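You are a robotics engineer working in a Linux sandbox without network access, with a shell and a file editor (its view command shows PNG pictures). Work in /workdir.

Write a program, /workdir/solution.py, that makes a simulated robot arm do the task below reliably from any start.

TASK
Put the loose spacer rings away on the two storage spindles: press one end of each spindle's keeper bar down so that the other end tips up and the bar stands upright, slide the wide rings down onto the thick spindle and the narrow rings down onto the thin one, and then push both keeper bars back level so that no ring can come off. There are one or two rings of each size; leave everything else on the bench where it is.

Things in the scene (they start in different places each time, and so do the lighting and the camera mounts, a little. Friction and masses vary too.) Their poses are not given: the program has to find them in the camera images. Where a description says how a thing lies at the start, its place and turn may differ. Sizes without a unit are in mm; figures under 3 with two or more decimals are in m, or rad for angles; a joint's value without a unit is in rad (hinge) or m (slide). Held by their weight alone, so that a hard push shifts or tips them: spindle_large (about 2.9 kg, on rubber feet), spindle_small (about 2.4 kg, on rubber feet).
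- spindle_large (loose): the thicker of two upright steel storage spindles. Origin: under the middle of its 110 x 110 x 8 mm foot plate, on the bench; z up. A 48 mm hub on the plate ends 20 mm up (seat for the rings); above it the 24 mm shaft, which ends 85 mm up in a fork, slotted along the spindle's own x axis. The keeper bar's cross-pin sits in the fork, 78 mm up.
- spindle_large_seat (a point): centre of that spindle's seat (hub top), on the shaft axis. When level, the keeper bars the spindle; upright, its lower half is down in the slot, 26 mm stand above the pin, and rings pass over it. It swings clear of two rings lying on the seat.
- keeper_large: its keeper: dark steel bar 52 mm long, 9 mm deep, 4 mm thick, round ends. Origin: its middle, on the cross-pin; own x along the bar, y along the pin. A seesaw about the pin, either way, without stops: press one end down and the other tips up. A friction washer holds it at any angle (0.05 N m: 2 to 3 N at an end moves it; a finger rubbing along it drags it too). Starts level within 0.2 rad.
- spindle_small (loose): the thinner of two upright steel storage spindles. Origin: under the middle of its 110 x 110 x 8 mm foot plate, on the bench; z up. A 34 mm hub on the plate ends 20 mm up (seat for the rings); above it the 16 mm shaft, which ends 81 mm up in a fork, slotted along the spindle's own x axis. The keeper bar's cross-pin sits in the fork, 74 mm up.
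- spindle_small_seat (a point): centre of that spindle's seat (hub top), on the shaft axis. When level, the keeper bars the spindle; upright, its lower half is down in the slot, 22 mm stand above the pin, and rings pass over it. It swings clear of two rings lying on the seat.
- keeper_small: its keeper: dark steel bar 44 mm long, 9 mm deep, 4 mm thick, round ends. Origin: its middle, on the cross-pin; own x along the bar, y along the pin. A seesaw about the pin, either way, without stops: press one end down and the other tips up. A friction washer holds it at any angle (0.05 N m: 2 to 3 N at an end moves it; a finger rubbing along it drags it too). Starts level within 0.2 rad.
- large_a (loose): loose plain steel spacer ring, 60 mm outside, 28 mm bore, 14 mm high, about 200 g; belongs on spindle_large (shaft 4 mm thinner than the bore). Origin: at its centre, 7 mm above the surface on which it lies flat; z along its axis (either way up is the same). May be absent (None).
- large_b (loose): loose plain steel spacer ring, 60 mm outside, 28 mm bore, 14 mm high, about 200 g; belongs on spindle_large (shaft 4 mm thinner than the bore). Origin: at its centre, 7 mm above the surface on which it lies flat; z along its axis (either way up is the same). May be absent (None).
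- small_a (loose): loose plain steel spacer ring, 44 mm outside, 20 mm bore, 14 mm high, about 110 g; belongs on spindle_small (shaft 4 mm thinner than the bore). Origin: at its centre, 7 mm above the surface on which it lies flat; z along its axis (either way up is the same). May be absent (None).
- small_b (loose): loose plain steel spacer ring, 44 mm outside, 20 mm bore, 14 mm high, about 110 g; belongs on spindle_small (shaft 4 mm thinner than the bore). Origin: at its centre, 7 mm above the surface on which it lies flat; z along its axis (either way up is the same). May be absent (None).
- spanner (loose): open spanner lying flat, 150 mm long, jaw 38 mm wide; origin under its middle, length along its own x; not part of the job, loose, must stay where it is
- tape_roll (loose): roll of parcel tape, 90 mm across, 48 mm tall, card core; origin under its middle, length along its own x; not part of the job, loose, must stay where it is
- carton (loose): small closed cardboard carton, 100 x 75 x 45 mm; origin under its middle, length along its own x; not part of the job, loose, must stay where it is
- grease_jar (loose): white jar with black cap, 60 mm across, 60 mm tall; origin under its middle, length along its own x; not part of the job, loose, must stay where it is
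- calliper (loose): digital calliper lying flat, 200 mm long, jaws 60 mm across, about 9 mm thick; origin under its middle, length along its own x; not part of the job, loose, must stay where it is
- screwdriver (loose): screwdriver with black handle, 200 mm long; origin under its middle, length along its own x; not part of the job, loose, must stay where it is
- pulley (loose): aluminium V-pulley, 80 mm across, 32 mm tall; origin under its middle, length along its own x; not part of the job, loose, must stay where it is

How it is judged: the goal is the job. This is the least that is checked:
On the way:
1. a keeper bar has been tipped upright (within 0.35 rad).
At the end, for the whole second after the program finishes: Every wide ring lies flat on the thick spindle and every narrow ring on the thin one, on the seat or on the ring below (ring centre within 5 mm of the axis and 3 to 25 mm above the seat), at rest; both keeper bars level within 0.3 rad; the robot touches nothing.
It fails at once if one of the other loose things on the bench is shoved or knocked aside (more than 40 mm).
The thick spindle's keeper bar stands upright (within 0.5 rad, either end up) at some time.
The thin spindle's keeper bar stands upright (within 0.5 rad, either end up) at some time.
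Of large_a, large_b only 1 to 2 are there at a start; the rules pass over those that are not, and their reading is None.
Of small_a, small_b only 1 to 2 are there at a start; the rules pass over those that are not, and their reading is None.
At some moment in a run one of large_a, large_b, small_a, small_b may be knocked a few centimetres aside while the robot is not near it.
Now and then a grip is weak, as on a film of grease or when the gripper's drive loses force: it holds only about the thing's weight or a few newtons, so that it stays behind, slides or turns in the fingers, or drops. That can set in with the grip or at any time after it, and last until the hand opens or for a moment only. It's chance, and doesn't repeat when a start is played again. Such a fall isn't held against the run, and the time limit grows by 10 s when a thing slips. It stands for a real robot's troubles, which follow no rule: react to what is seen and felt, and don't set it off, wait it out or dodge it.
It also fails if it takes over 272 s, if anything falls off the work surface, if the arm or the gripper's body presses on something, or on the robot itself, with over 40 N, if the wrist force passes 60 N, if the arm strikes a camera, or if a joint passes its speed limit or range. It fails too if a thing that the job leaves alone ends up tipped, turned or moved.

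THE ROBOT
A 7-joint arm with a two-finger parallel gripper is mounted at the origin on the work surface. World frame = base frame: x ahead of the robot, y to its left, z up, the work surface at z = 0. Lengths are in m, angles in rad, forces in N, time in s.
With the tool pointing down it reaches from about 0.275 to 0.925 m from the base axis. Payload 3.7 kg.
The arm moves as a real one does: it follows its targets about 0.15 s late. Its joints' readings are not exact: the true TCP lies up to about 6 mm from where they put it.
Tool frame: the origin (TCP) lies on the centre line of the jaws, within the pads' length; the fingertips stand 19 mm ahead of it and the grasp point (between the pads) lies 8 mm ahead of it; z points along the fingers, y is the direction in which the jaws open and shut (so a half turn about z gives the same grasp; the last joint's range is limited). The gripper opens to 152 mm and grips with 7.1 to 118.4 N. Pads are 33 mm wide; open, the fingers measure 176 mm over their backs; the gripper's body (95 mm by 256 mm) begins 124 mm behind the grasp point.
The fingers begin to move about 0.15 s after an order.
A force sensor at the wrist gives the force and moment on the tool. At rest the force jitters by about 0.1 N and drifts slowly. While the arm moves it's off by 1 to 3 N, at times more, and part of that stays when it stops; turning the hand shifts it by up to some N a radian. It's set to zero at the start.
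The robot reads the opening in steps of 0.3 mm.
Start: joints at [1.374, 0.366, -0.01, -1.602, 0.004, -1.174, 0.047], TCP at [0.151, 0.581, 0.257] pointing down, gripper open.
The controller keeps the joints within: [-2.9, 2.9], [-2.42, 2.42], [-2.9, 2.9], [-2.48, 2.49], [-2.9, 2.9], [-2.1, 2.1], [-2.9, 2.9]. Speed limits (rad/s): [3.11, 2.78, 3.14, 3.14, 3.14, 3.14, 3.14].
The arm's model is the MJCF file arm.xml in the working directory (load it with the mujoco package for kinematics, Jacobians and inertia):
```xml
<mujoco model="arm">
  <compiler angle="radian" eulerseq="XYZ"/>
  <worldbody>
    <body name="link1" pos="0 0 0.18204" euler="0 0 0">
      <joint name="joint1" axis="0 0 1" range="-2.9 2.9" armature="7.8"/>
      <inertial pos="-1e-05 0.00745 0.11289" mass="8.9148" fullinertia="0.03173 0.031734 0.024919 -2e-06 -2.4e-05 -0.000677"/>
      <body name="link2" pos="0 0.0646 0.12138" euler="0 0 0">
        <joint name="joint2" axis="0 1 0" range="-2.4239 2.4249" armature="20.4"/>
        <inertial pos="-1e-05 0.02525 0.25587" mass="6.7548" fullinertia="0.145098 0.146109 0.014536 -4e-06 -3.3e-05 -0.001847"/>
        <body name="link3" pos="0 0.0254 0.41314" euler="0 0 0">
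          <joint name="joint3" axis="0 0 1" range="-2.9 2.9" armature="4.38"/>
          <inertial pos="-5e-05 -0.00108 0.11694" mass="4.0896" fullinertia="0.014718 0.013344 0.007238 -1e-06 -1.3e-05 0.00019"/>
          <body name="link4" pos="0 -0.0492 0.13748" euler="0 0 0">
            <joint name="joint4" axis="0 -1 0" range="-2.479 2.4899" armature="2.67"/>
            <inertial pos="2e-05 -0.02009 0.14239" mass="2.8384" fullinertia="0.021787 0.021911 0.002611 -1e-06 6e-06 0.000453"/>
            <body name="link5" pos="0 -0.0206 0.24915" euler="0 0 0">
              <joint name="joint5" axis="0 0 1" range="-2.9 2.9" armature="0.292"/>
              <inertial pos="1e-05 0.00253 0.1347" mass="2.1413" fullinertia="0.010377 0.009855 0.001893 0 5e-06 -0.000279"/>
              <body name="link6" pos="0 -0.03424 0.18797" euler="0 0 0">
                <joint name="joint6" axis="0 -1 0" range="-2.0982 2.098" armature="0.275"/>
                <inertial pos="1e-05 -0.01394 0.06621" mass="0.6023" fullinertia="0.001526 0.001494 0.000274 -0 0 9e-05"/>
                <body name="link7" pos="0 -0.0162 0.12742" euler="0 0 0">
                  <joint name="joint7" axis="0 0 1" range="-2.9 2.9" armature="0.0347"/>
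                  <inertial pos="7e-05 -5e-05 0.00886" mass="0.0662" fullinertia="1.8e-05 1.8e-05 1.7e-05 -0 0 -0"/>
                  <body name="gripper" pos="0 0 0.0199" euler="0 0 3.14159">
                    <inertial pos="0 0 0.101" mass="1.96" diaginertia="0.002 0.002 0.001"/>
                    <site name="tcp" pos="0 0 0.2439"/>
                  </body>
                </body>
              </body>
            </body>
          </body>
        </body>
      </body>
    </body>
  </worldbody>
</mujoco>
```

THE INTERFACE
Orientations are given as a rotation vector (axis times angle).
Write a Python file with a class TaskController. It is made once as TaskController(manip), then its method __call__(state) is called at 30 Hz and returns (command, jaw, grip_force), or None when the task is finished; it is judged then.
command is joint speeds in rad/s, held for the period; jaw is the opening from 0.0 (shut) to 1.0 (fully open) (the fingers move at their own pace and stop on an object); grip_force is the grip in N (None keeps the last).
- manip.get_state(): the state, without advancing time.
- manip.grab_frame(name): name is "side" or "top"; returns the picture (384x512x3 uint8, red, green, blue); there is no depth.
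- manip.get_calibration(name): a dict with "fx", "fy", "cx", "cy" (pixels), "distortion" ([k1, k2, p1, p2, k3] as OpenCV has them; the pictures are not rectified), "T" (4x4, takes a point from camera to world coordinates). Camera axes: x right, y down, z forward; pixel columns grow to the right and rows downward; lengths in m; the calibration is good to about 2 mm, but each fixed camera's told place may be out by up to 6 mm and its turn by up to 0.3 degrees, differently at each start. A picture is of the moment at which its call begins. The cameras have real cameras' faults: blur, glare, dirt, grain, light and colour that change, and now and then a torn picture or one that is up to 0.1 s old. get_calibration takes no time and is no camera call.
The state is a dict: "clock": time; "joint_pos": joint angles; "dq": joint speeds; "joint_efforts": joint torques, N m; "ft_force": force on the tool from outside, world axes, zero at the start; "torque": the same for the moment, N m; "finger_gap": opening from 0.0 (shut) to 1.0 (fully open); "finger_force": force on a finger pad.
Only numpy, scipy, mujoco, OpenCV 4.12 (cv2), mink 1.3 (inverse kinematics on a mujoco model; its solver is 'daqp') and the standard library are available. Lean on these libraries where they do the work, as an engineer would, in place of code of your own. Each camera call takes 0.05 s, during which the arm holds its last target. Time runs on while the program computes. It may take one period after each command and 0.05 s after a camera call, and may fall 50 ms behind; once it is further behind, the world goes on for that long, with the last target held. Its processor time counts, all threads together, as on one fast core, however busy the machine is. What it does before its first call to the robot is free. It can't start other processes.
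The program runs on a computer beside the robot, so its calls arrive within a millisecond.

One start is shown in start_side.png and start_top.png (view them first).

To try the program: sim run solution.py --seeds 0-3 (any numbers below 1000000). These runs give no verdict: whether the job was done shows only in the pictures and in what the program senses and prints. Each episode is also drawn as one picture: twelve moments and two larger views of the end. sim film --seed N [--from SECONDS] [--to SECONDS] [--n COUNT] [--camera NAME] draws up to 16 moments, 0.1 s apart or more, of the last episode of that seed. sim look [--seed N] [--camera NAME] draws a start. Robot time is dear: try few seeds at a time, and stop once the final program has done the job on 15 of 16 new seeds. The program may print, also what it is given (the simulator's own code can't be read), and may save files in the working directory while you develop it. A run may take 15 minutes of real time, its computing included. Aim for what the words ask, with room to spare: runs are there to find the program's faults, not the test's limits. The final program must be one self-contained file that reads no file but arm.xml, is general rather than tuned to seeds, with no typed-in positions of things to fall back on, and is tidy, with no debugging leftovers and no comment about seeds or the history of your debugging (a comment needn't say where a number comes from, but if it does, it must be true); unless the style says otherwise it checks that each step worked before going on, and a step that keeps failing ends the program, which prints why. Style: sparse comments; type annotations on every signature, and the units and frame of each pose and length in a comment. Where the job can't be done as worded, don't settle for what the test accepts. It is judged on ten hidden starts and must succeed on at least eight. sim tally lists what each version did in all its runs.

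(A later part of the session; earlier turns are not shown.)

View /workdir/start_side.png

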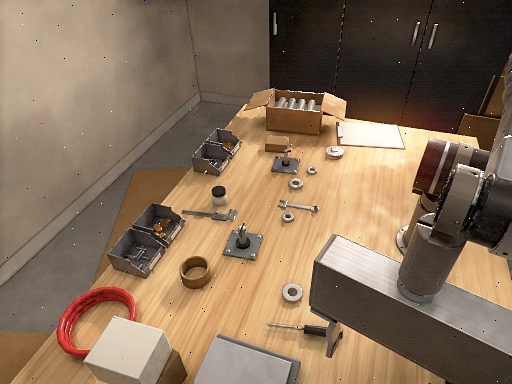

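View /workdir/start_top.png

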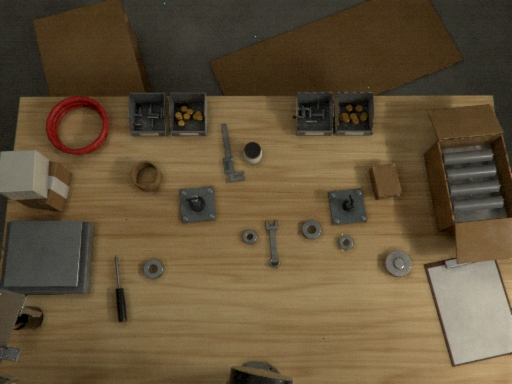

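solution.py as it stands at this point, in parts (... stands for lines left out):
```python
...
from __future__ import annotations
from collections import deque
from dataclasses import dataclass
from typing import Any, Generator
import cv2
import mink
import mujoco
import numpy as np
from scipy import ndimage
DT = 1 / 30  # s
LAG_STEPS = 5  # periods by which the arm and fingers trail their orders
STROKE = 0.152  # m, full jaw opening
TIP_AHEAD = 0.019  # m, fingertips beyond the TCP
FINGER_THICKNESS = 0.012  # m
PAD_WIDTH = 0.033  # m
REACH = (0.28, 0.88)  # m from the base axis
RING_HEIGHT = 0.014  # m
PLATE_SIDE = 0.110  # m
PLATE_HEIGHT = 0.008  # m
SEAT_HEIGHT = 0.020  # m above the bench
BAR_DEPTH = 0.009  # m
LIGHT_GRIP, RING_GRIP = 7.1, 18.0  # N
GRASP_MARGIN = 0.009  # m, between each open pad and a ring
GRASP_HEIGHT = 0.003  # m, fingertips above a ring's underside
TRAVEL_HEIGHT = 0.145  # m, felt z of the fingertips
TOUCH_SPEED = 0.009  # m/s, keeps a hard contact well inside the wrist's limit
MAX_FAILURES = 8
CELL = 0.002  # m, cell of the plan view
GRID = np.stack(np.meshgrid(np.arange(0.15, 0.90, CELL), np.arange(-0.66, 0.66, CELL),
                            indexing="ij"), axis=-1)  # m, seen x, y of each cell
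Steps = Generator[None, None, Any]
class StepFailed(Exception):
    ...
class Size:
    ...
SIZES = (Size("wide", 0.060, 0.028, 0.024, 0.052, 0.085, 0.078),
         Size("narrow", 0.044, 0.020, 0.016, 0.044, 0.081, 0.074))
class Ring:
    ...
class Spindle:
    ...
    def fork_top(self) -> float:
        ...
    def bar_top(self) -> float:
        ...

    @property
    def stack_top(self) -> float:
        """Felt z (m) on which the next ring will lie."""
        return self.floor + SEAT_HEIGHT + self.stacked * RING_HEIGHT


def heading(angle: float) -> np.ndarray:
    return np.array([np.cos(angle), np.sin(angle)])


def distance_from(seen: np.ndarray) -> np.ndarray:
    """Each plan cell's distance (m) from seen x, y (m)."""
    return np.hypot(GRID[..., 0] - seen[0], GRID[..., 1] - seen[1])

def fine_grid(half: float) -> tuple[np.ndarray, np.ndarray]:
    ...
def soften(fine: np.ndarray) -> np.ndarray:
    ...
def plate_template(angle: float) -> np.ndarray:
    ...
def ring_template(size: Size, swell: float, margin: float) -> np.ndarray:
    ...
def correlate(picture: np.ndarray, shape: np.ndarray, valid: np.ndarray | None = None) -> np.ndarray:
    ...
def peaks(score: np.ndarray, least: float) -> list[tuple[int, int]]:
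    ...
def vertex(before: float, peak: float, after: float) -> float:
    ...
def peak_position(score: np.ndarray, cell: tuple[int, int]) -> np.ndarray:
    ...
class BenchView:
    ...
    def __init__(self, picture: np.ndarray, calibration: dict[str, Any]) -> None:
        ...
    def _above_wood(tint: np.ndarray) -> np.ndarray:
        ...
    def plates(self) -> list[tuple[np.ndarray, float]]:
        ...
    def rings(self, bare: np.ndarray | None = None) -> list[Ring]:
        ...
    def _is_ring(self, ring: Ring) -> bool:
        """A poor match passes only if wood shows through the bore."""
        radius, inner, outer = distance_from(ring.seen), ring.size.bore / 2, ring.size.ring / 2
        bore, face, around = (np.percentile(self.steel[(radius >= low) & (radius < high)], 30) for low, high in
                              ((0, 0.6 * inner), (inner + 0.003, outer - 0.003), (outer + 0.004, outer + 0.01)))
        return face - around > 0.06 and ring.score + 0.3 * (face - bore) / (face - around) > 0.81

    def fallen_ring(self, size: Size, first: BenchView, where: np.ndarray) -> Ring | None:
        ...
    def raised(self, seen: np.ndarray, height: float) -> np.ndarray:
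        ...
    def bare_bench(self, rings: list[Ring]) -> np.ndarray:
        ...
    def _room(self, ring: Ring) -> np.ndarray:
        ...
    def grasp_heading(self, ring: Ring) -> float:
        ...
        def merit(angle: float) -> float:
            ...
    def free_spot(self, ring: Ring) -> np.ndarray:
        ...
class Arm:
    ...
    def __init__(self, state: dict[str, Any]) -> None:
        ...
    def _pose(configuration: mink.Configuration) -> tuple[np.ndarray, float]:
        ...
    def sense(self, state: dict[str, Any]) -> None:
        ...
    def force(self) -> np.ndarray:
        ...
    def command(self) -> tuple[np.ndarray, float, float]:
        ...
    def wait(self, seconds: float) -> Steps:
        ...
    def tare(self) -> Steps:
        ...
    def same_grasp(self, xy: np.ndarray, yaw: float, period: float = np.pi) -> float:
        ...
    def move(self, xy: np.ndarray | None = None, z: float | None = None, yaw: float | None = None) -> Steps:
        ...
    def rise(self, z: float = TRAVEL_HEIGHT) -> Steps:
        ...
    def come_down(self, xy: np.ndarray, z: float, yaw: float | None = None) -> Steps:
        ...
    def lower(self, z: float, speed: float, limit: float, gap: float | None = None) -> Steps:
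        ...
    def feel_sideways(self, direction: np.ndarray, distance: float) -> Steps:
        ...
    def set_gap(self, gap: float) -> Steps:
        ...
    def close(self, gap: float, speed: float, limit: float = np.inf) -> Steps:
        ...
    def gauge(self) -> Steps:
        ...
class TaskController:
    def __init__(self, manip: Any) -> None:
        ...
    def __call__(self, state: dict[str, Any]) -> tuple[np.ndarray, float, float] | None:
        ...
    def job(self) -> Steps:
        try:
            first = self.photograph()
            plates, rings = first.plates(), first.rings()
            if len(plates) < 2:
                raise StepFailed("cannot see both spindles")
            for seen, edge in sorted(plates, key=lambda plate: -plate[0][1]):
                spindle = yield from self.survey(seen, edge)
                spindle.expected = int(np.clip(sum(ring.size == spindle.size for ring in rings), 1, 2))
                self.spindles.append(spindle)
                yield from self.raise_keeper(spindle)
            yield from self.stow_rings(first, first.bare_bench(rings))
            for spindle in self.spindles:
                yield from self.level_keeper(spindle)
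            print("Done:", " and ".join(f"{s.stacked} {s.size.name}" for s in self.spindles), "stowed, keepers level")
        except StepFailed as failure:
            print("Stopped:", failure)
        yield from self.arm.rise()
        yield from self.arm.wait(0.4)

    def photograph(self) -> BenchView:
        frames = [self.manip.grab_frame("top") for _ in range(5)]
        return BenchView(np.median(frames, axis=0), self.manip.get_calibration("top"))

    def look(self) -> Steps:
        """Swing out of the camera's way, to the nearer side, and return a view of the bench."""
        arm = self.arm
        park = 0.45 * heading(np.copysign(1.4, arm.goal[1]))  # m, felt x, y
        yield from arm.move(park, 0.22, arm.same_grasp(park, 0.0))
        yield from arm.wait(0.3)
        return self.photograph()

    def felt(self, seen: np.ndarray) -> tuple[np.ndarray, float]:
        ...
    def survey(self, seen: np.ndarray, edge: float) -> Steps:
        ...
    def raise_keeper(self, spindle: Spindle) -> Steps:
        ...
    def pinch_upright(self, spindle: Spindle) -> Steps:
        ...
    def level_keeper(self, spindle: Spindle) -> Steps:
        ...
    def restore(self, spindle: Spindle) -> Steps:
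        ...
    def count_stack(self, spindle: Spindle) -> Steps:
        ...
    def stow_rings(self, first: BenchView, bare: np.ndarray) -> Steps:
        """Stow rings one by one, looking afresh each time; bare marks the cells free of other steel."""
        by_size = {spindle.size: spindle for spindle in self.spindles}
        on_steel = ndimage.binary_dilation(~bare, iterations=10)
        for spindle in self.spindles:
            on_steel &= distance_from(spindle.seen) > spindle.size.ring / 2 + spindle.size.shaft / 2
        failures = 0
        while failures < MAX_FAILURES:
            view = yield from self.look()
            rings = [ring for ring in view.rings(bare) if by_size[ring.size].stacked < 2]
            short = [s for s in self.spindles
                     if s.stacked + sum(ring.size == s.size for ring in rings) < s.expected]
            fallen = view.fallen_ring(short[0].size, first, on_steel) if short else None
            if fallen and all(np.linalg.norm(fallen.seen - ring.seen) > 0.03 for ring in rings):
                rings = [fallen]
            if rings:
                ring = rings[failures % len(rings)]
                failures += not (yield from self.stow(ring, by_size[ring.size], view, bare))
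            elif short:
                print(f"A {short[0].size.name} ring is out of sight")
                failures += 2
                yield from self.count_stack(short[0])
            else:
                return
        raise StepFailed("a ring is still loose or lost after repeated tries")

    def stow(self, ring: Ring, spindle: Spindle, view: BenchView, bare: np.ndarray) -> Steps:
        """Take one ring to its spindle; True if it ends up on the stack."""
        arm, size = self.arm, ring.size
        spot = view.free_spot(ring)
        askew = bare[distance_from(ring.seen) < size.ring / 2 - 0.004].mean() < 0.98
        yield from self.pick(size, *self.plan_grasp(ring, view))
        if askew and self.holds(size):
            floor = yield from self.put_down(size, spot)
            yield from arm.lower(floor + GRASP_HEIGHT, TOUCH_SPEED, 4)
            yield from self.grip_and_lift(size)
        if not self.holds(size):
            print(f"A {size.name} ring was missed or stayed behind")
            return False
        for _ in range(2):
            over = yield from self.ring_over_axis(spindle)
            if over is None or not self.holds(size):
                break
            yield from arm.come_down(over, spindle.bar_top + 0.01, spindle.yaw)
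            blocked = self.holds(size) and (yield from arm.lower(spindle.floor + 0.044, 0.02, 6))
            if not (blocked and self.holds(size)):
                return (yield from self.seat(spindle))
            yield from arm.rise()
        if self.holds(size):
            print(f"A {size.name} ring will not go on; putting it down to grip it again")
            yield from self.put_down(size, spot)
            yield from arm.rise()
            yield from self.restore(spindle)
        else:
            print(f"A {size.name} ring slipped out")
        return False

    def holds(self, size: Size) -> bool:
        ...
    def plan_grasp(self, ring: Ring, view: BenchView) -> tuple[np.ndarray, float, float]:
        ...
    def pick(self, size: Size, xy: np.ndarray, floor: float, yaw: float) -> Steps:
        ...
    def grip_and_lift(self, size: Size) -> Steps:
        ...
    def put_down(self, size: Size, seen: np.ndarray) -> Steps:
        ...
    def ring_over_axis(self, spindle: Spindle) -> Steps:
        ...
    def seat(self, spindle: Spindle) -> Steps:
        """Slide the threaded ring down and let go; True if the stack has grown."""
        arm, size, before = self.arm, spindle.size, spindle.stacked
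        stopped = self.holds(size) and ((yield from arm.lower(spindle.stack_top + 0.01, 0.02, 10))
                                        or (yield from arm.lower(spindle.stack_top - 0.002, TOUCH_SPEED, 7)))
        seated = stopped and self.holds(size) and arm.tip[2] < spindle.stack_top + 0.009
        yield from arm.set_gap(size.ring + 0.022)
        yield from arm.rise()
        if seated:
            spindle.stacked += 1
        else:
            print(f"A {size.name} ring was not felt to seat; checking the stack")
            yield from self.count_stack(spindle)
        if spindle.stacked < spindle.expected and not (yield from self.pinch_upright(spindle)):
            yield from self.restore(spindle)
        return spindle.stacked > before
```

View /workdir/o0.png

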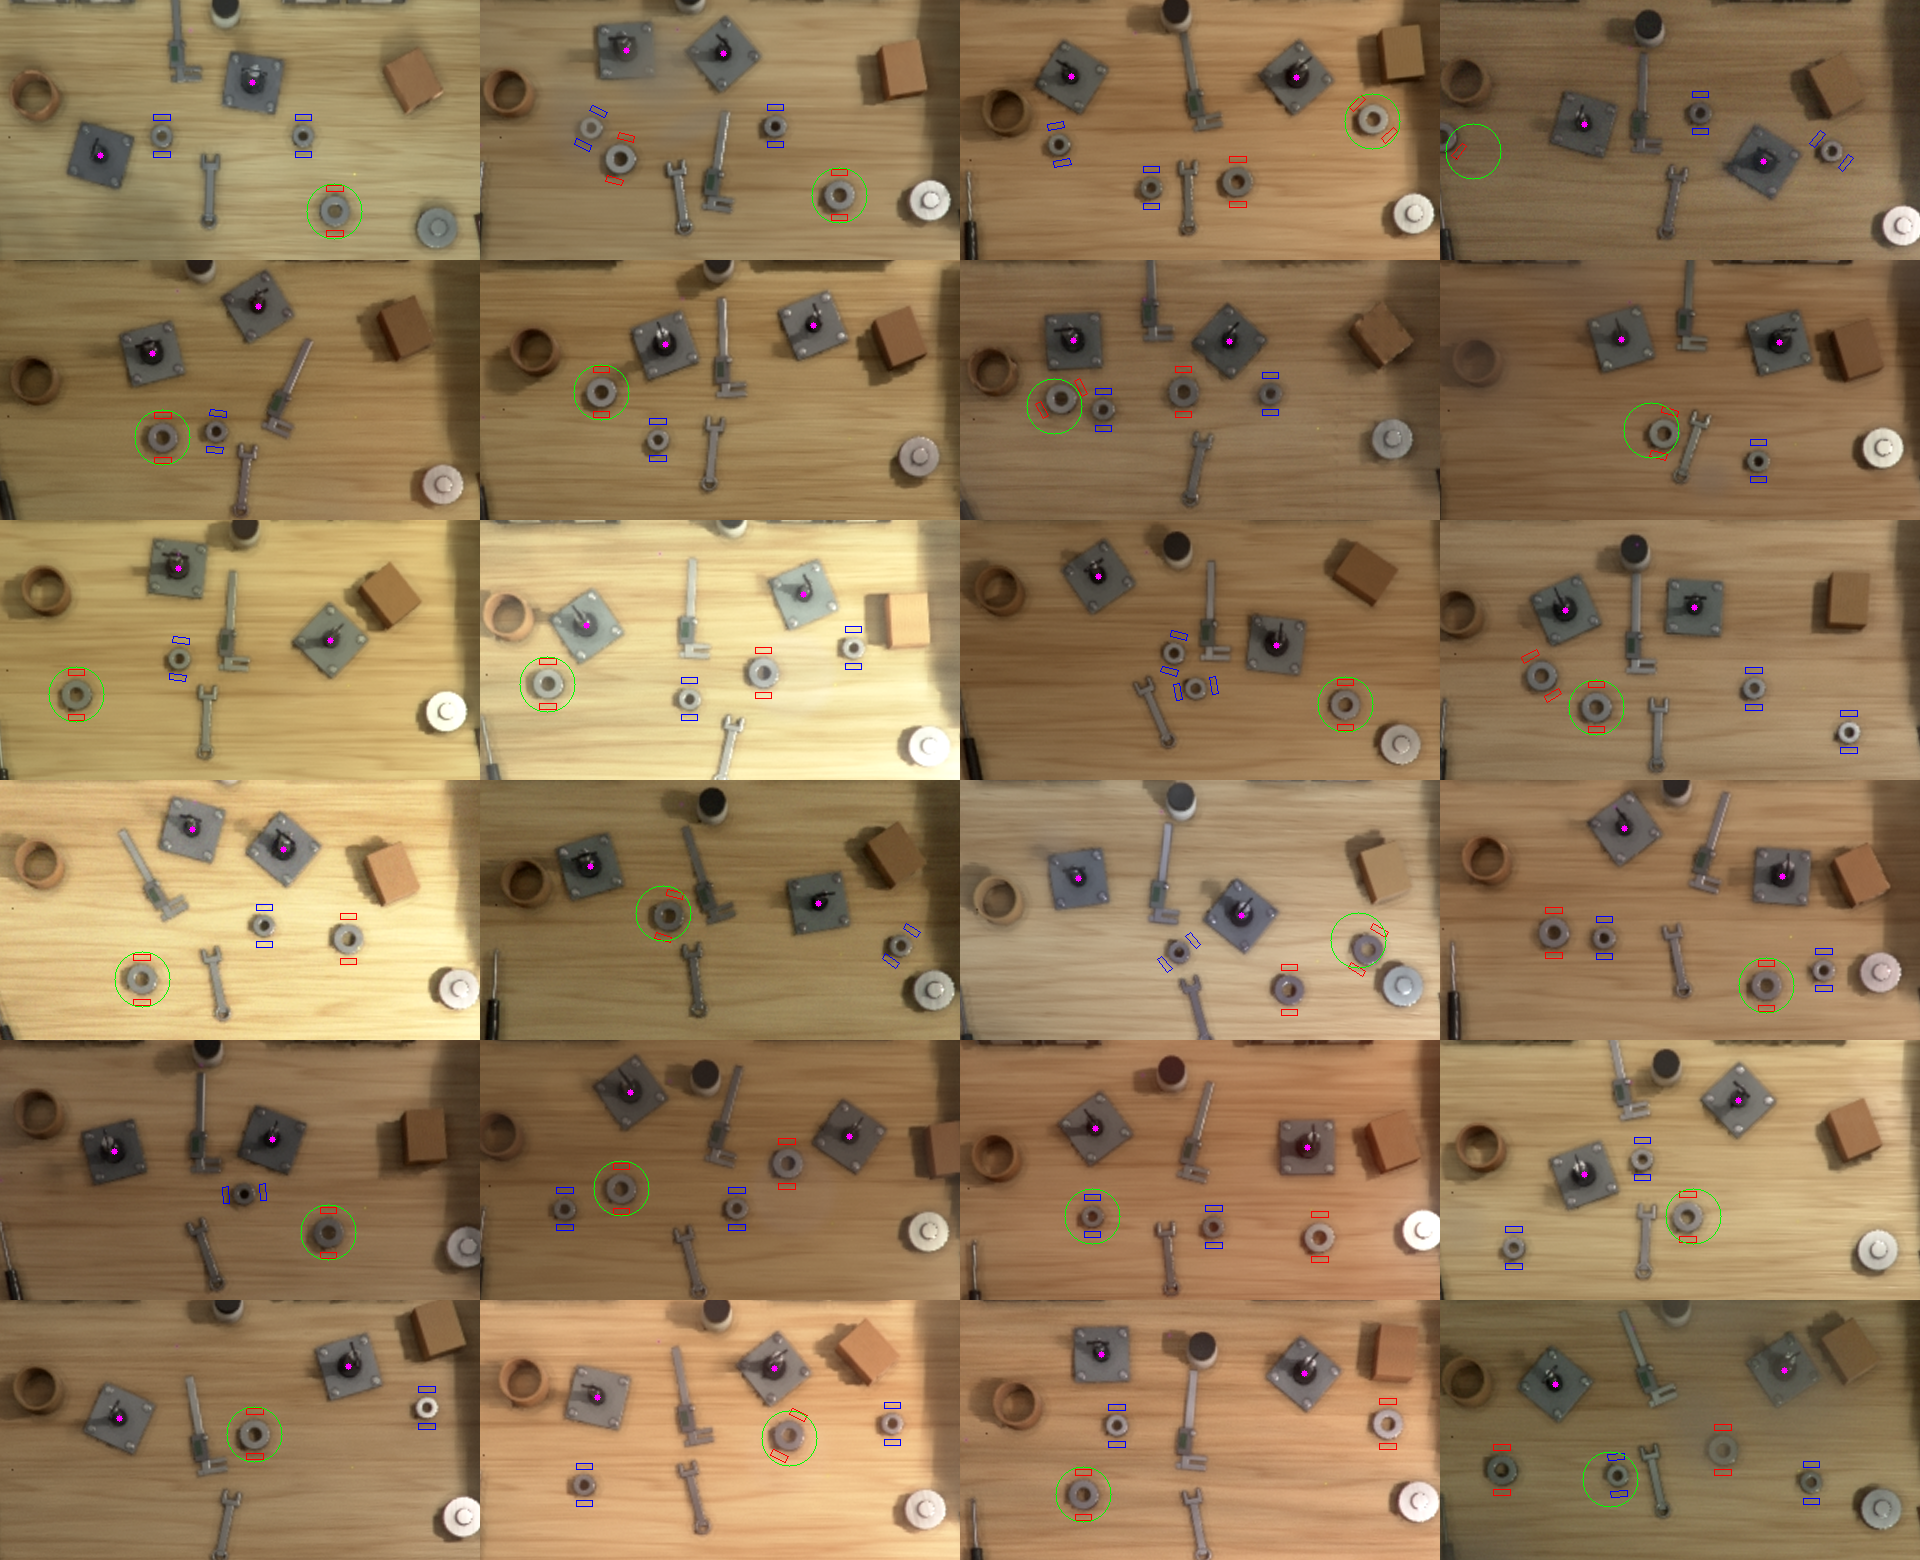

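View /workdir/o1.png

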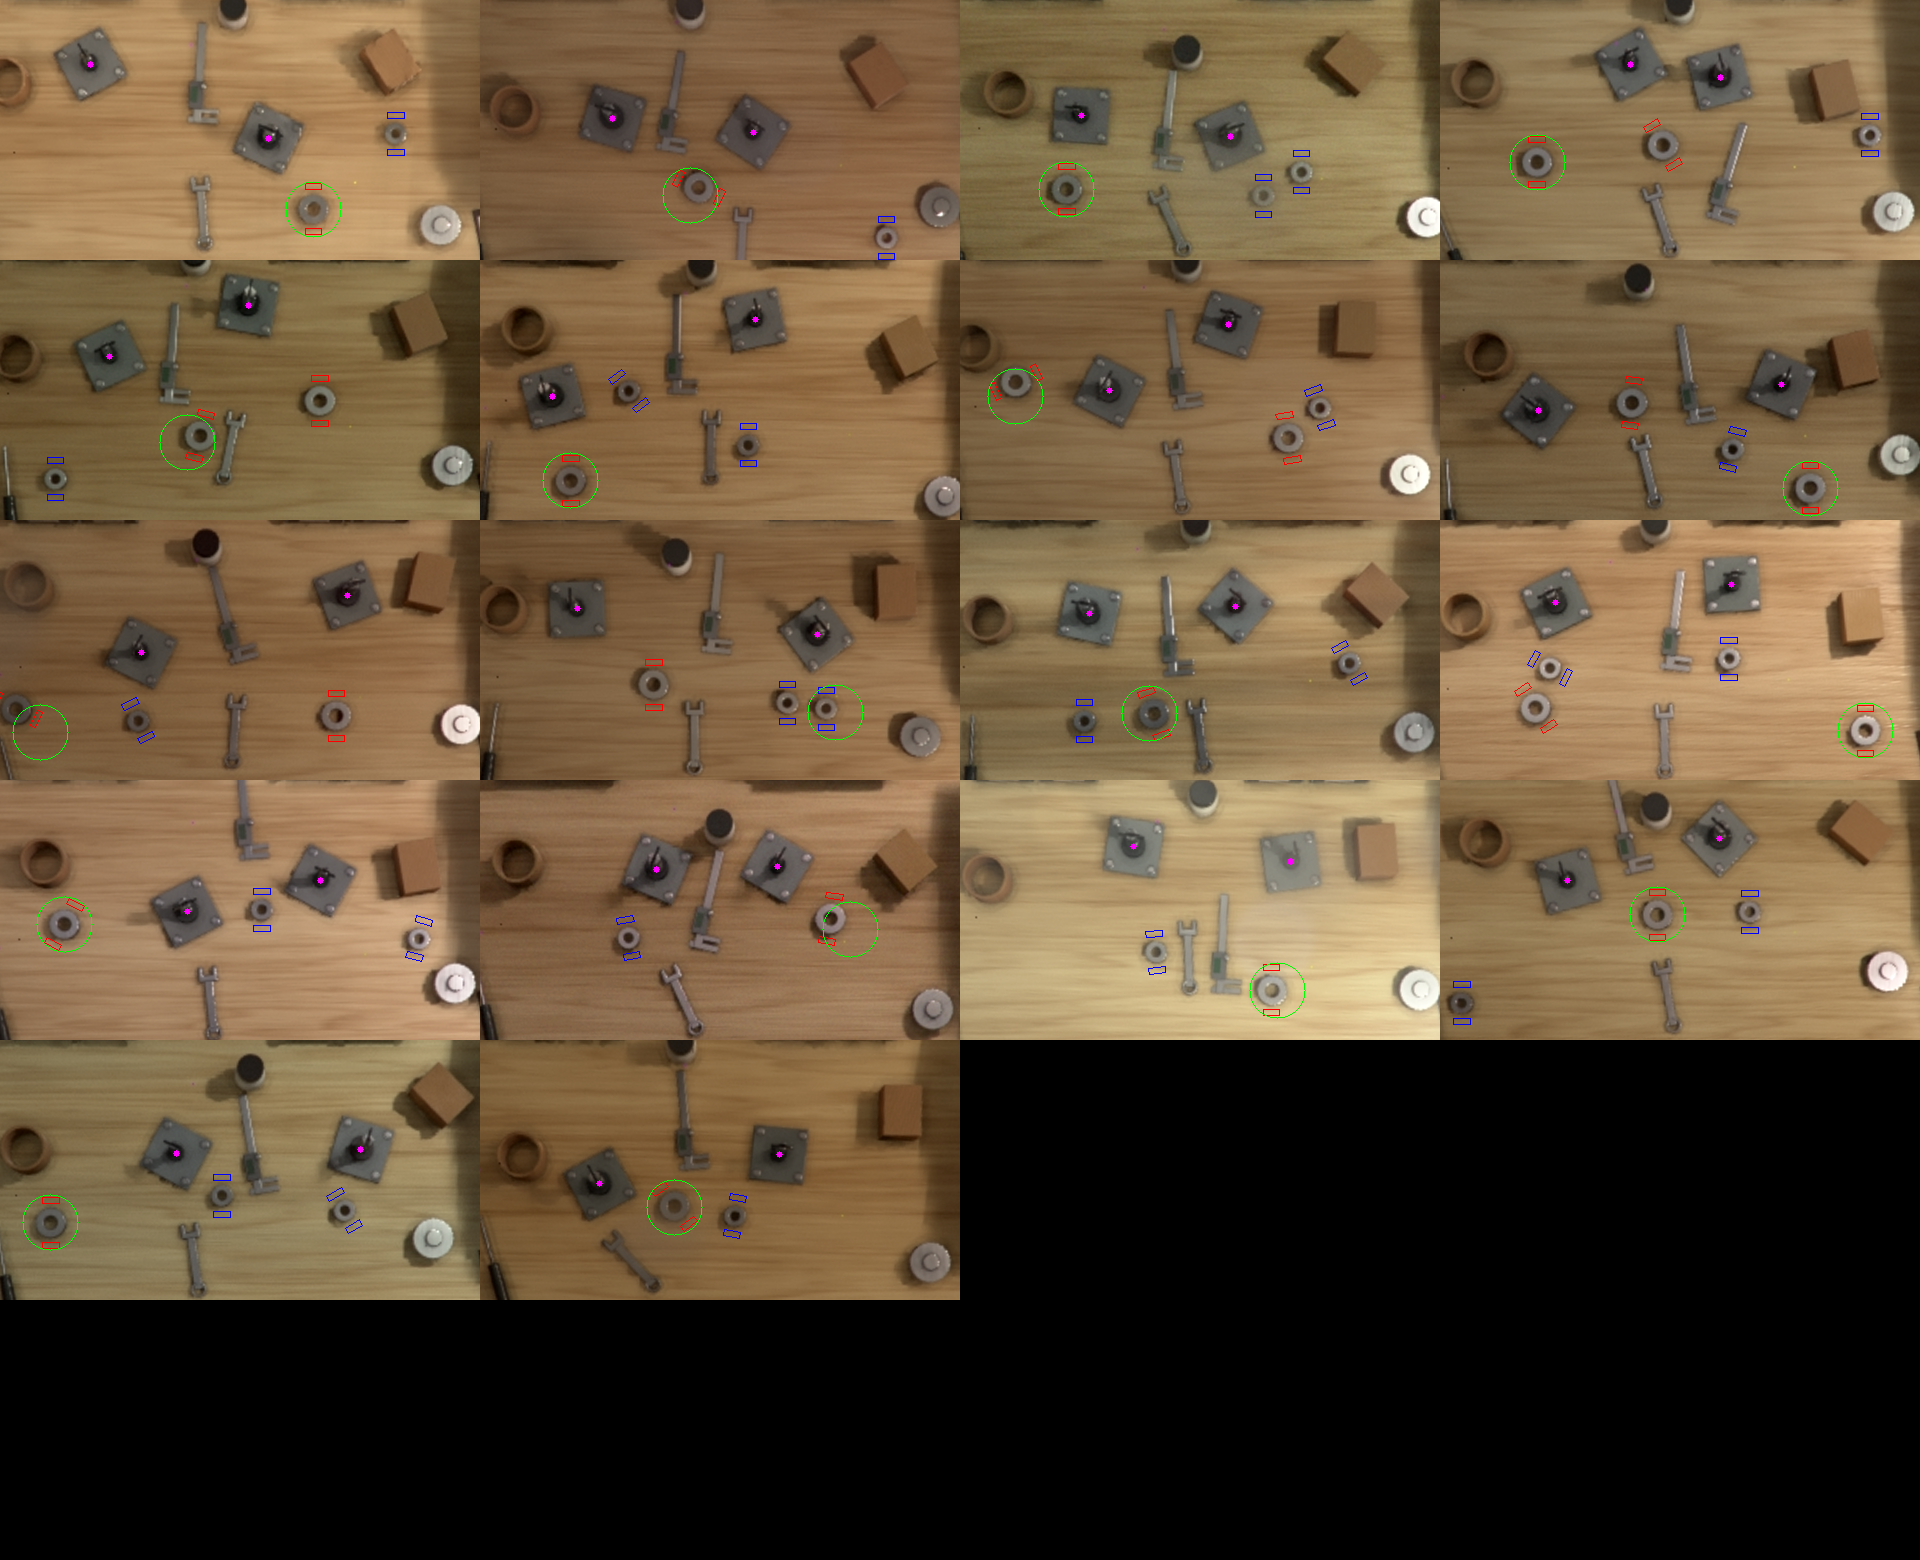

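```bash
cd /workdir; cat > t4.py <<'E'
from solution import *
import glob,pickle
o=[]
def f(self,ring):
    radius, inner, outer = distance_from(ring.seen), ring.size.bore / 2, ring.size.ring / 2
    bore, face, around = (np.percentile(self.steel[(radius >= low) & (radius < high)], 30) for low, high in ((0, 0.6 * inner), (inner + 0.003, outer - 0.003), (outer + 0.004, outer + 0.01)))
    if face-around>.06:o.append((round(ring.score+.3*float((face-bore)/(face-around)),2),round(ring.score,2),round(float(face-around),2)))
    return True
BenchView._is_ring=f
for g in sorted(glob.glob('d/s*.pkl')):
    d=pickle.load(open(g,'rb')); BenchView(np.median(d['top'],0),d['ctop']).rings()
print(sorted(o)[:20])
E
python t4.py
cat > e4.py <<'E'

_B=TaskController
class TaskController(_B):
    n=0; k=0
    def __call__(s,st):
        r=super().__call__(st)
        g=s.steps; names=[]
        while g is not None:
            names.append(g.__name__); g=g.gi_yieldfrom
        plan=[('feel_sideways',20),('come_down',12),('come_down',32)][s.id%3]
        if s.n<1 and plan[0] in names and 'stow' in names and 'seat' not in names or (s.n==1 and s.k2 and 'feel_sideways' in names and s.arm.gap<.05):
            s.k+=1
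            if s.k==plan[1]: s.n+=1; s.k=0; s.until=st['clock']+.3; s.g=s.arm.gap+.004; s.t=st['clock']; print('FORCED DROP',st['clock'],plan)
        if s.n and r and st['clock']<s.until: r=(r[0],s.g/STROKE,r[2])
        return r
    @property
    def k2(s): return _now[0]>s.t+8
E
cat solution.py dev.py e4.py > exp.py; time sim run exp.py --seeds 3-6
```

```text
[(0.71, 0.73, 0.29), (0.73, 0.75, 0.29), (0.74, 0.74, 0.2), (0.74, 0.74, 0.28), (0.74, 0.74, 0.37), (0.75, 0.75, 0.11), (0.75, 0.76, 0.21), (0.95, 0.84, 0.27), (1.07, 0.92, 0.26), (1.08, 0.89, 0.37), (1.1, 0.92, 0.25), (1.1, 0.92, 0.26), (1.12, 0.92, 0.19), (1.12, 0.93, 0.33), (1.13, 0.94, 0.27), (1.14, 0.94, 0.2), (1.15, 0.94, 0.27), (1.17, 0.95, 0.32), (1.19, 0.91, 0.3), (1.19, 0.95, 0.38)]
seed 3: ran (231.03 s, 1.75 s of it while the program computed)
  peaks (forces smoothed over 0.04 s; joint_speed as a share of its limit): {'wrist_N': 16.22, 'joint_speed': 0.64}
  printed:
    id 220719
    [20] survey ('narrow', [-0.0051, 0.0049], -0.0023, 0.011)
    [44] survey ('wide', [-0.0047, 0.0062], -0.0022, 0.0169)
    FORCED DROP 68.8583 ('feel_sideways', 20)
    [72] ring_over_axis None
    A wide ring slipped out
    [72] stow False
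    A wide ring was missed or stayed behind
    [83] stow False
    [102] put_down -0.0022883187915166423
    A wide ring was missed or stayed behind
    [105] stow False
    [121] ring_over_axis 0.0
    [133] stow True
    FORCED DROP 146.95 ('feel_sideways', 20)
    [150] ring_over_axis None
    A narrow ring slipped out
    [150] stow False
    [166] put_down -0.0022883187915166423
    [174] ring_over_axis 0.3
    [182] stow True
    [198] ring_over_axis 1.3
    [206] stow True
    [220] level_keeper None
    [229] level_keeper None
    Done: 1 narrow and 2 wide stowed, keepers level
seed 4: ran (169.61 s, 1.11 s of it while the program computed)
  peaks (forces smoothed over 0.04 s; joint_speed as a share of its limit): {'wrist_N': 16.22, 'joint_speed': 0.63}
  printed:
    id 197919
    [19] survey ('wide', [-0.0013, -0.0025], -0.0021, 0.0166)
    [45] survey ('narrow', [0.0005, -0.0012], -0.0024, 0.0111)
    FORCED DROP 67.975 ('feel_sideways', 20)
    [71] ring_over_axis None
    A wide ring slipped out
    [71] stow False
    FORCED DROP 85.3083 ('feel_sideways', 20)
    [88] ring_over_axis None
    A narrow ring slipped out
    [88] stow False
    [104] put_down -0.0022851687574870494
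    [112] ring_over_axis 0.4
    [120] stow True
    [137] ring_over_axis 1.4
    [145] stow True
    [158] level_keeper None
    [168] level_keeper None
    Done: 1 wide and 1 narrow stowed, keepers level
seed 5: ran (202.05 s, 1.55 s of it while the program computed)
  peaks (forces smoothed over 0.04 s; joint_speed as a share of its limit): {'wrist_N': 22.81, 'joint_speed': 0.65}
  printed:
    id 207141
    [19] survey ('narrow', [-0.0035, 0.0006], -0.0022, 0.011)
    [44] survey ('wide', [-0.0021, 0.0026], -0.0019, 0.0168)
    A wide ring was missed or stayed behind
    [62] stow False
    FORCED DROP 75.8583 ('feel_sideways', 20)
    [79] ring_over_axis None
    A wide ring slipped out
    [79] stow False
    FORCED DROP 92.8917 ('feel_sideways', 20)
    [96] ring_over_axis None
    A narrow ring slipped out
    [96] stow False
    [110] put_down -0.0021424603359663313
    [118] ring_over_axis 0.9
    [126] stow True
    [142] ring_over_axis 2.1
    [154] stow True
    [169] ring_over_axis 0.8
    [177] stow True
    [191] level_keeper None
    [200] level_keeper None
    Done: 1 narrow and 2 wide stowed, keepers level
seed 6: ran (178.43 s, 1.17 s of it while the program computed)
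  peaks (forces smoothed over 0.04 s; joint_speed as a share of its limit): {'wrist_N': 18.45, 'joint_speed': 0.63}
  printed:
    id 234015
    [18] survey ('wide', [-0.0033, 0.0012], -0.0021, 0.0167)
    [43] survey ('narrow', [-0.0033, 0.0037], -0.0023, 0.0111)
    FORCED DROP 66.6583 ('feel_sideways', 20)
    [70] ring_over_axis None
    A narrow ring slipped out
    [70] stow False
    [86] put_down -0.0022255445360650303
    FORCED DROP 91.9333 ('feel_sideways', 20)
    [95] ring_over_axis None
    A narrow ring slipped out
    [95] stow False
    [113] put_down -0.0022496563681921383
    [121] ring_over_axis 1.2
    [129] stow True
    [145] ring_over_axis 2.3
    [154] stow True
    [167] level_keeper None
    [177] level_keeper None
    Done: 1 wide and 1 narrow stowed, keepers level
seed 3 drawn, picture: /workdir/pics/film_56_3.png
seed 4 drawn, picture: /workdir/pics/film_56_4.png
seed 5 drawn, picture: /workdir/pics/film_56_5.png
seed 6 drawn, picture: /workdir/pics/film_56_6.png
4 run

real	8m50.417s
user	0m0.064s
sys	0m0.008s
```

```bash
cd /workdir; sed -i 's|(face - around) > 0.81|(face - around) > 0.84|' solution.py
cat > e4.py <<'E'

_B=TaskController
class TaskController(_B):
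    n=0; k=0; t=-99; until=-1; bad=0
    def ring_over_axis(s,sp):
        r=yield from super().ring_over_axis(sp)
        if s.id==233139 and s.bad<2 and r is not None:
            s.bad+=1; print('FORCED OFFSET'); r=r+(.004 if s.bad==1 else .0075)*heading(sp.yaw)
        return r
    def __call__(s,st):
        r=super().__call__(st)
        g=s.steps; names=[]
        while g is not None:
            if g.__name__!='g': names.append(g.__name__)
            g=g.gi_yieldfrom
        plans={226687:[('stow/come_down/move',16),('stow/lower',45)],206626:[('stow/come_down/move',24),('ring_over_axis/move',18)],233139:[],194466:[('stow/come_down/move',20)]}[s.id]
        if s.n<len(plans) and '/'.join(names).endswith(plans[s.n][0]) and st['clock']>s.t+8:
            s.k+=1
            if s.k==plans[s.n][1]: print('FORCED DROP',st['clock'],plans[s.n]); s.n+=1; s.k=0; s.until=st['clock']+.3; s.g=s.arm.gap+.004; s.t=st['clock']
        if r and st['clock']<s.until: r=(r[0],s.g/STROKE,r[2])
        return r
E
cat solution.py dev.py e4.py > exp.py; time sim run exp.py --seeds 7-10
```

View /workdir/pics/film_56_3.png

```text
seed 7: ran (188.37 s, 1.18 s of it while the program computed)
  peaks (forces smoothed over 0.04 s; joint_speed as a share of its limit): {'wrist_N': 20.62, 'joint_speed': 0.65}
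  printed:
    id 194466
    [19] survey ('narrow', [-0.0061, 0.0006], -0.0023, 0.011)
    [43] survey ('wide', [-0.0068, 0.003], -0.0023, 0.0166)
    [70] ring_over_axis 0.8
    FORCED DROP 70.2833 ('stow/come_down/move', 20)
    A narrow ring was not felt to seat; checking the stack
    [80] count_stack 1
    [83] stow True
    [101] ring_over_axis 2.1
    [114] stow True
    [130] ring_over_axis 0.3
    [138] stow True
    [155] ring_over_axis 1.4
    [163] stow True
    [177] level_keeper None
    [186] level_keeper None
    Done: 2 narrow and 2 wide stowed, keepers level
seed 8: ran (170.25 s, 0.9 s of it while the program computed)
  peaks (forces smoothed over 0.04 s; joint_speed as a share of its limit): {'wrist_N': 36.88, 'joint_speed': 0.64}
  printed:
    id 226687
    [18] survey ('wide', [-0.004, 0.0045], -0.0019, 0.0166)
    [43] survey ('narrow', [-0.0032, 0.008], -0.0021, 0.0111)
    [67] ring_over_axis 3.8
    FORCED DROP 67.2417 ('stow/come_down/move', 16)
    A wide ring was not felt to seat; checking the stack
    [88] count_stack 1
    [92] stow True
    [108] ring_over_axis 0.4
    FORCED DROP 110.5667 ('stow/lower', 45)
    A wide ring was not felt to seat; checking the stack
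    [121] count_stack 2
    [121] stow True
    [137] ring_over_axis 0.6
    [144] stow True
    [158] level_keeper None
    [168] level_keeper None
    Done: 2 wide and 1 narrow stowed, keepers level
seed 9: ran (172.84 s, 1.24 s of it while the program computed)
  peaks (forces smoothed over 0.04 s; joint_speed as a share of its limit): {'wrist_N': 18.38, 'joint_speed': 0.63}
  printed:
    id 206626
    [22] survey ('narrow', [-0.0119, -0.0008], -0.0024, 0.0109)
    [47] survey ('wide', [-0.0111, 0.0003], -0.0023, 0.0166)
    [73] ring_over_axis 4.9
    FORCED DROP 73.8083 ('stow/come_down/move', 24)
    A wide ring was not felt to seat; checking the stack
    [83] count_stack 1
    [87] stow True
    FORCED DROP 97.6917 ('ring_over_axis/move', 18)
    [98] ring_over_axis None
    A narrow ring slipped out
    [98] stow False
    [115] ring_over_axis 1.1
    [123] stow True
    [140] ring_over_axis 4.1
    [148] stow True
    [162] level_keeper None
    [171] level_keeper None
    Done: 1 narrow and 2 wide stowed, keepers level
seed 10: ran (210.52 s, 1.15 s of it while the program computed)
  peaks (forces smoothed over 0.04 s; joint_speed as a share of its limit): {'wrist_N': 22.76, 'joint_speed': 0.63}
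  printed:
    id 233139
    [19] survey ('wide', [-0.0039, -0.0039], -0.0019, 0.0166)
    [45] survey ('narrow', [-0.0031, -0.0011], -0.0022, 0.0111)
    [70] ring_over_axis 3.7
    FORCED OFFSET
    [79] ring_over_axis 3.7
    FORCED OFFSET
    A wide ring will not go on; putting it down to grip it again
    [88] put_down -0.001954541938558697
    [108] restore None
    [108] stow False
    [126] ring_over_axis 0.1
    [138] stow True
    [154] ring_over_axis 1.6
    [161] stow True
    [178] ring_over_axis 2.9
    [186] stow True
    [199] level_keeper None
    [209] level_keeper None
    Done: 1 wide and 2 narrow stowed, keepers level
seed 7 drawn, picture: /workdir/pics/film_60_7.png
seed 8 drawn, picture: /workdir/pics/film_60_8.png
seed 9 drawn, picture: /workdir/pics/film_60_9.png
seed 10 drawn, picture: /workdir/pics/film_60_10.png
4 run

real	6m29.055s
user	0m0.046s
sys	0m0.020s
```

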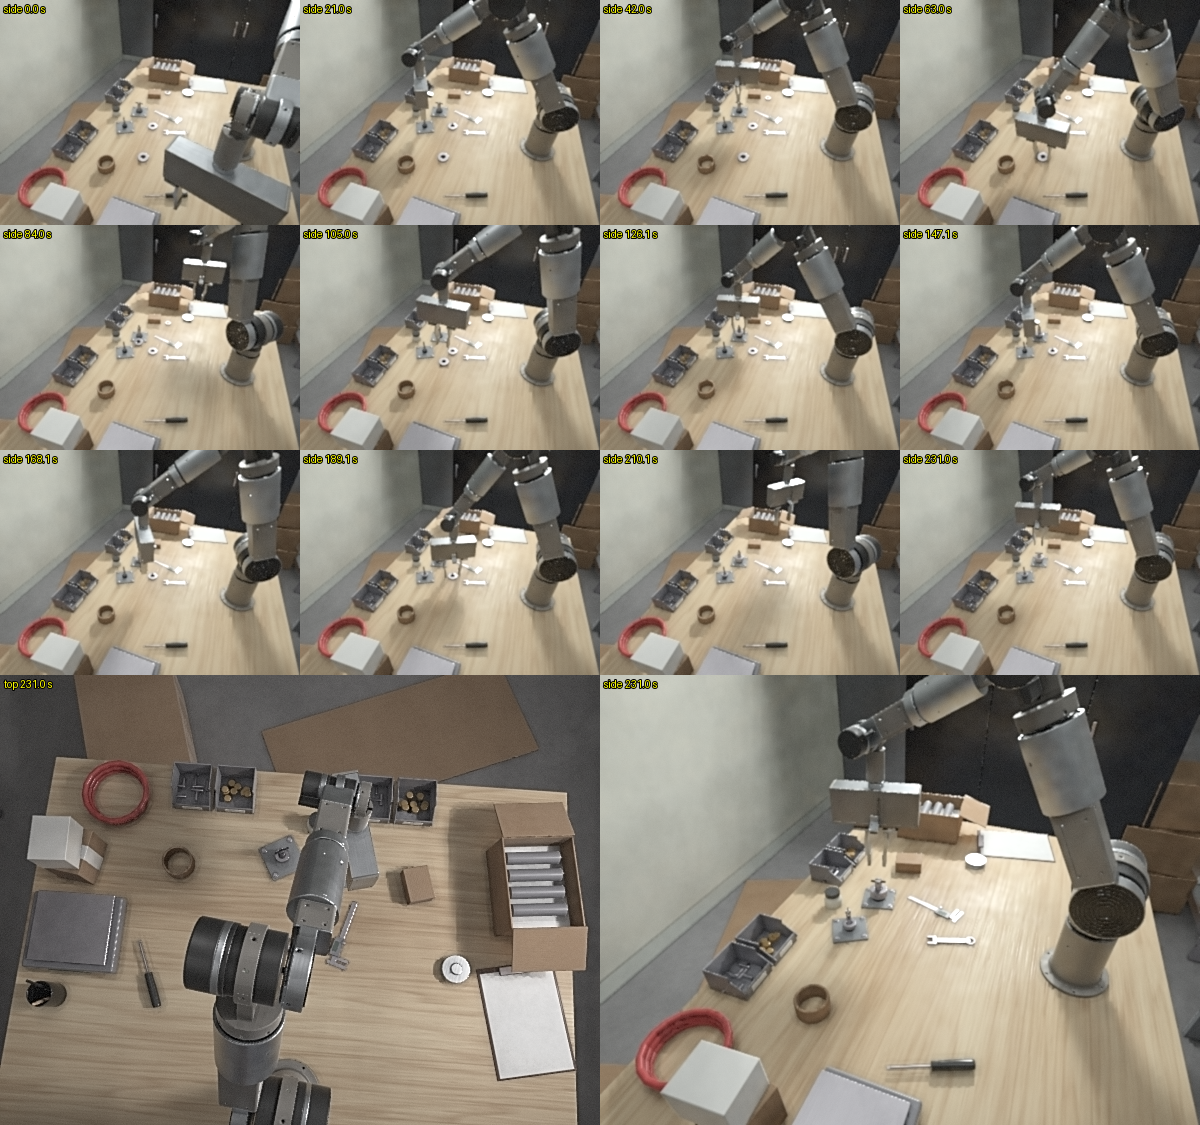

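```bash
cd /workdir; python - <<'E'
s=open('solution.py').read()
s=s.replace('''        yield from self.arm.rise()
        yield from self.arm.wait(0.4)
''','''        yield from self.arm.rise()
        yield from self.park()
''')
a=s.index("    def look(self)"); b=s.index("    def felt(")
s=s[:a]+'''    def park(self) -> Steps:
        """Swing out of the top camera's way, to the nearer side."""
        arm = self.arm
        xy = 0.45 * heading(np.copysign(1.4, arm.goal[1]))  # m, felt
        yield from arm.move(xy, 0.22, arm.same_grasp(xy, 0.0))
        yield from arm.wait(0.3)

'''+s[b:]
s=s.replace("            view = yield from self.look()\n","            yield from self.park()\n            view = self.photograph()\n")
s=s.replace('''def heading(angle: float) -> np.ndarray:
''','''def heading(angle: float) -> np.ndarray:
    """Unit x, y vector at angle (rad) from the world x axis."""
''')
s=s.replace("        stopped = self.holds(size) and ((yield","        stopped = self.holds(size) and ((yield")
s=s.replace("        spot = view.free_spot(ring)\n","        spot = view.free_spot(ring)  # m, seen x, y\n")
s=s.replace("        if askew and self.holds(size):\n","        if askew and self.holds(size):\n            # A ring that lay on something may be tilted in the fingers: grip it again on the flat.\n")
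open('solution.py','w').write(s)
E
sim run solution.py --seeds 200-203; sim run solution.py --seeds 204-207
```

```text
seed 200: ran (127.91 s, 0.74 s of it while the program computed)
  peaks (forces smoothed over 0.04 s; joint_speed as a share of its limit): {'wrist_N': 20.63, 'joint_speed': 0.64}
  printed:
    Done: 1 wide and 1 narrow stowed, keepers level
seed 201: ran (154.76 s, 1.01 s of it while the program computed)
  peaks (forces smoothed over 0.04 s; joint_speed as a share of its limit): {'wrist_N': 17.17, 'joint_speed': 0.64}
  printed:
    Done: 2 wide and 1 narrow stowed, keepers level
seed 202: ran (129.64 s, 0.78 s of it while the program computed)
  peaks (forces smoothed over 0.04 s; joint_speed as a share of its limit): {'wrist_N': 24.14, 'joint_speed': 0.64}
  printed:
    Done: 1 narrow and 1 wide stowed, keepers level
seed 203: ran (129.17 s, 0.8 s of it while the program computed)
  peaks (forces smoothed over 0.04 s; joint_speed as a share of its limit): {'wrist_N': 17.3, 'joint_speed': 0.64}
  printed:
    Done: 1 narrow and 1 wide stowed, keepers level
seed 200 drawn, picture: /workdir/pics/film_64_200.png
seed 201 drawn, picture: /workdir/pics/film_64_201.png
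seed 202 drawn, picture: /workdir/pics/film_64_202.png
seed 203 drawn, picture: /workdir/pics/film_64_203.png
4 run
seed 204: ran (159.02 s, 0.91 s of it while the program computed)
  peaks (forces smoothed over 0.04 s; joint_speed as a share of its limit): {'wrist_N': 15.85, 'joint_speed': 0.65}
  printed:
    Done: 1 wide and 2 narrow stowed, keepers level
seed 205: ran (129.15 s, 0.75 s of it while the program computed)
  peaks (forces smoothed over 0.04 s; joint_speed as a share of its limit): {'wrist_N': 18.81, 'joint_speed': 0.63}
  printed:
    Done: 1 narrow and 1 wide stowed, keepers level
seed 206: ran (158.83 s, 0.98 s of it while the program computed)
  peaks (forces smoothed over 0.04 s; joint_speed as a share of its limit): {'wrist_N': 19.63, 'joint_speed': 0.63}
  printed:
    Done: 2 wide and 1 narrow stowed, keepers level
seed 207: ran (164.02 s, 1.12 s of it while the program computed)
  peaks (forces smoothed over 0.04 s; joint_speed as a share of its limit): {'wrist_N': 21.17, 'joint_speed': 0.64}
  printed:
    A wide ring was missed or stayed behind
    Done: 2 wide and 1 narrow stowed, keepers level
seed 204 drawn, picture: /workdir/pics/film_68_204.png
seed 205 drawn, picture: /workdir/pics/film_68_205.png
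seed 206 drawn, picture: /workdir/pics/film_68_206.png
seed 207 drawn, picture: /workdir/pics/film_68_207.png
4 run
```

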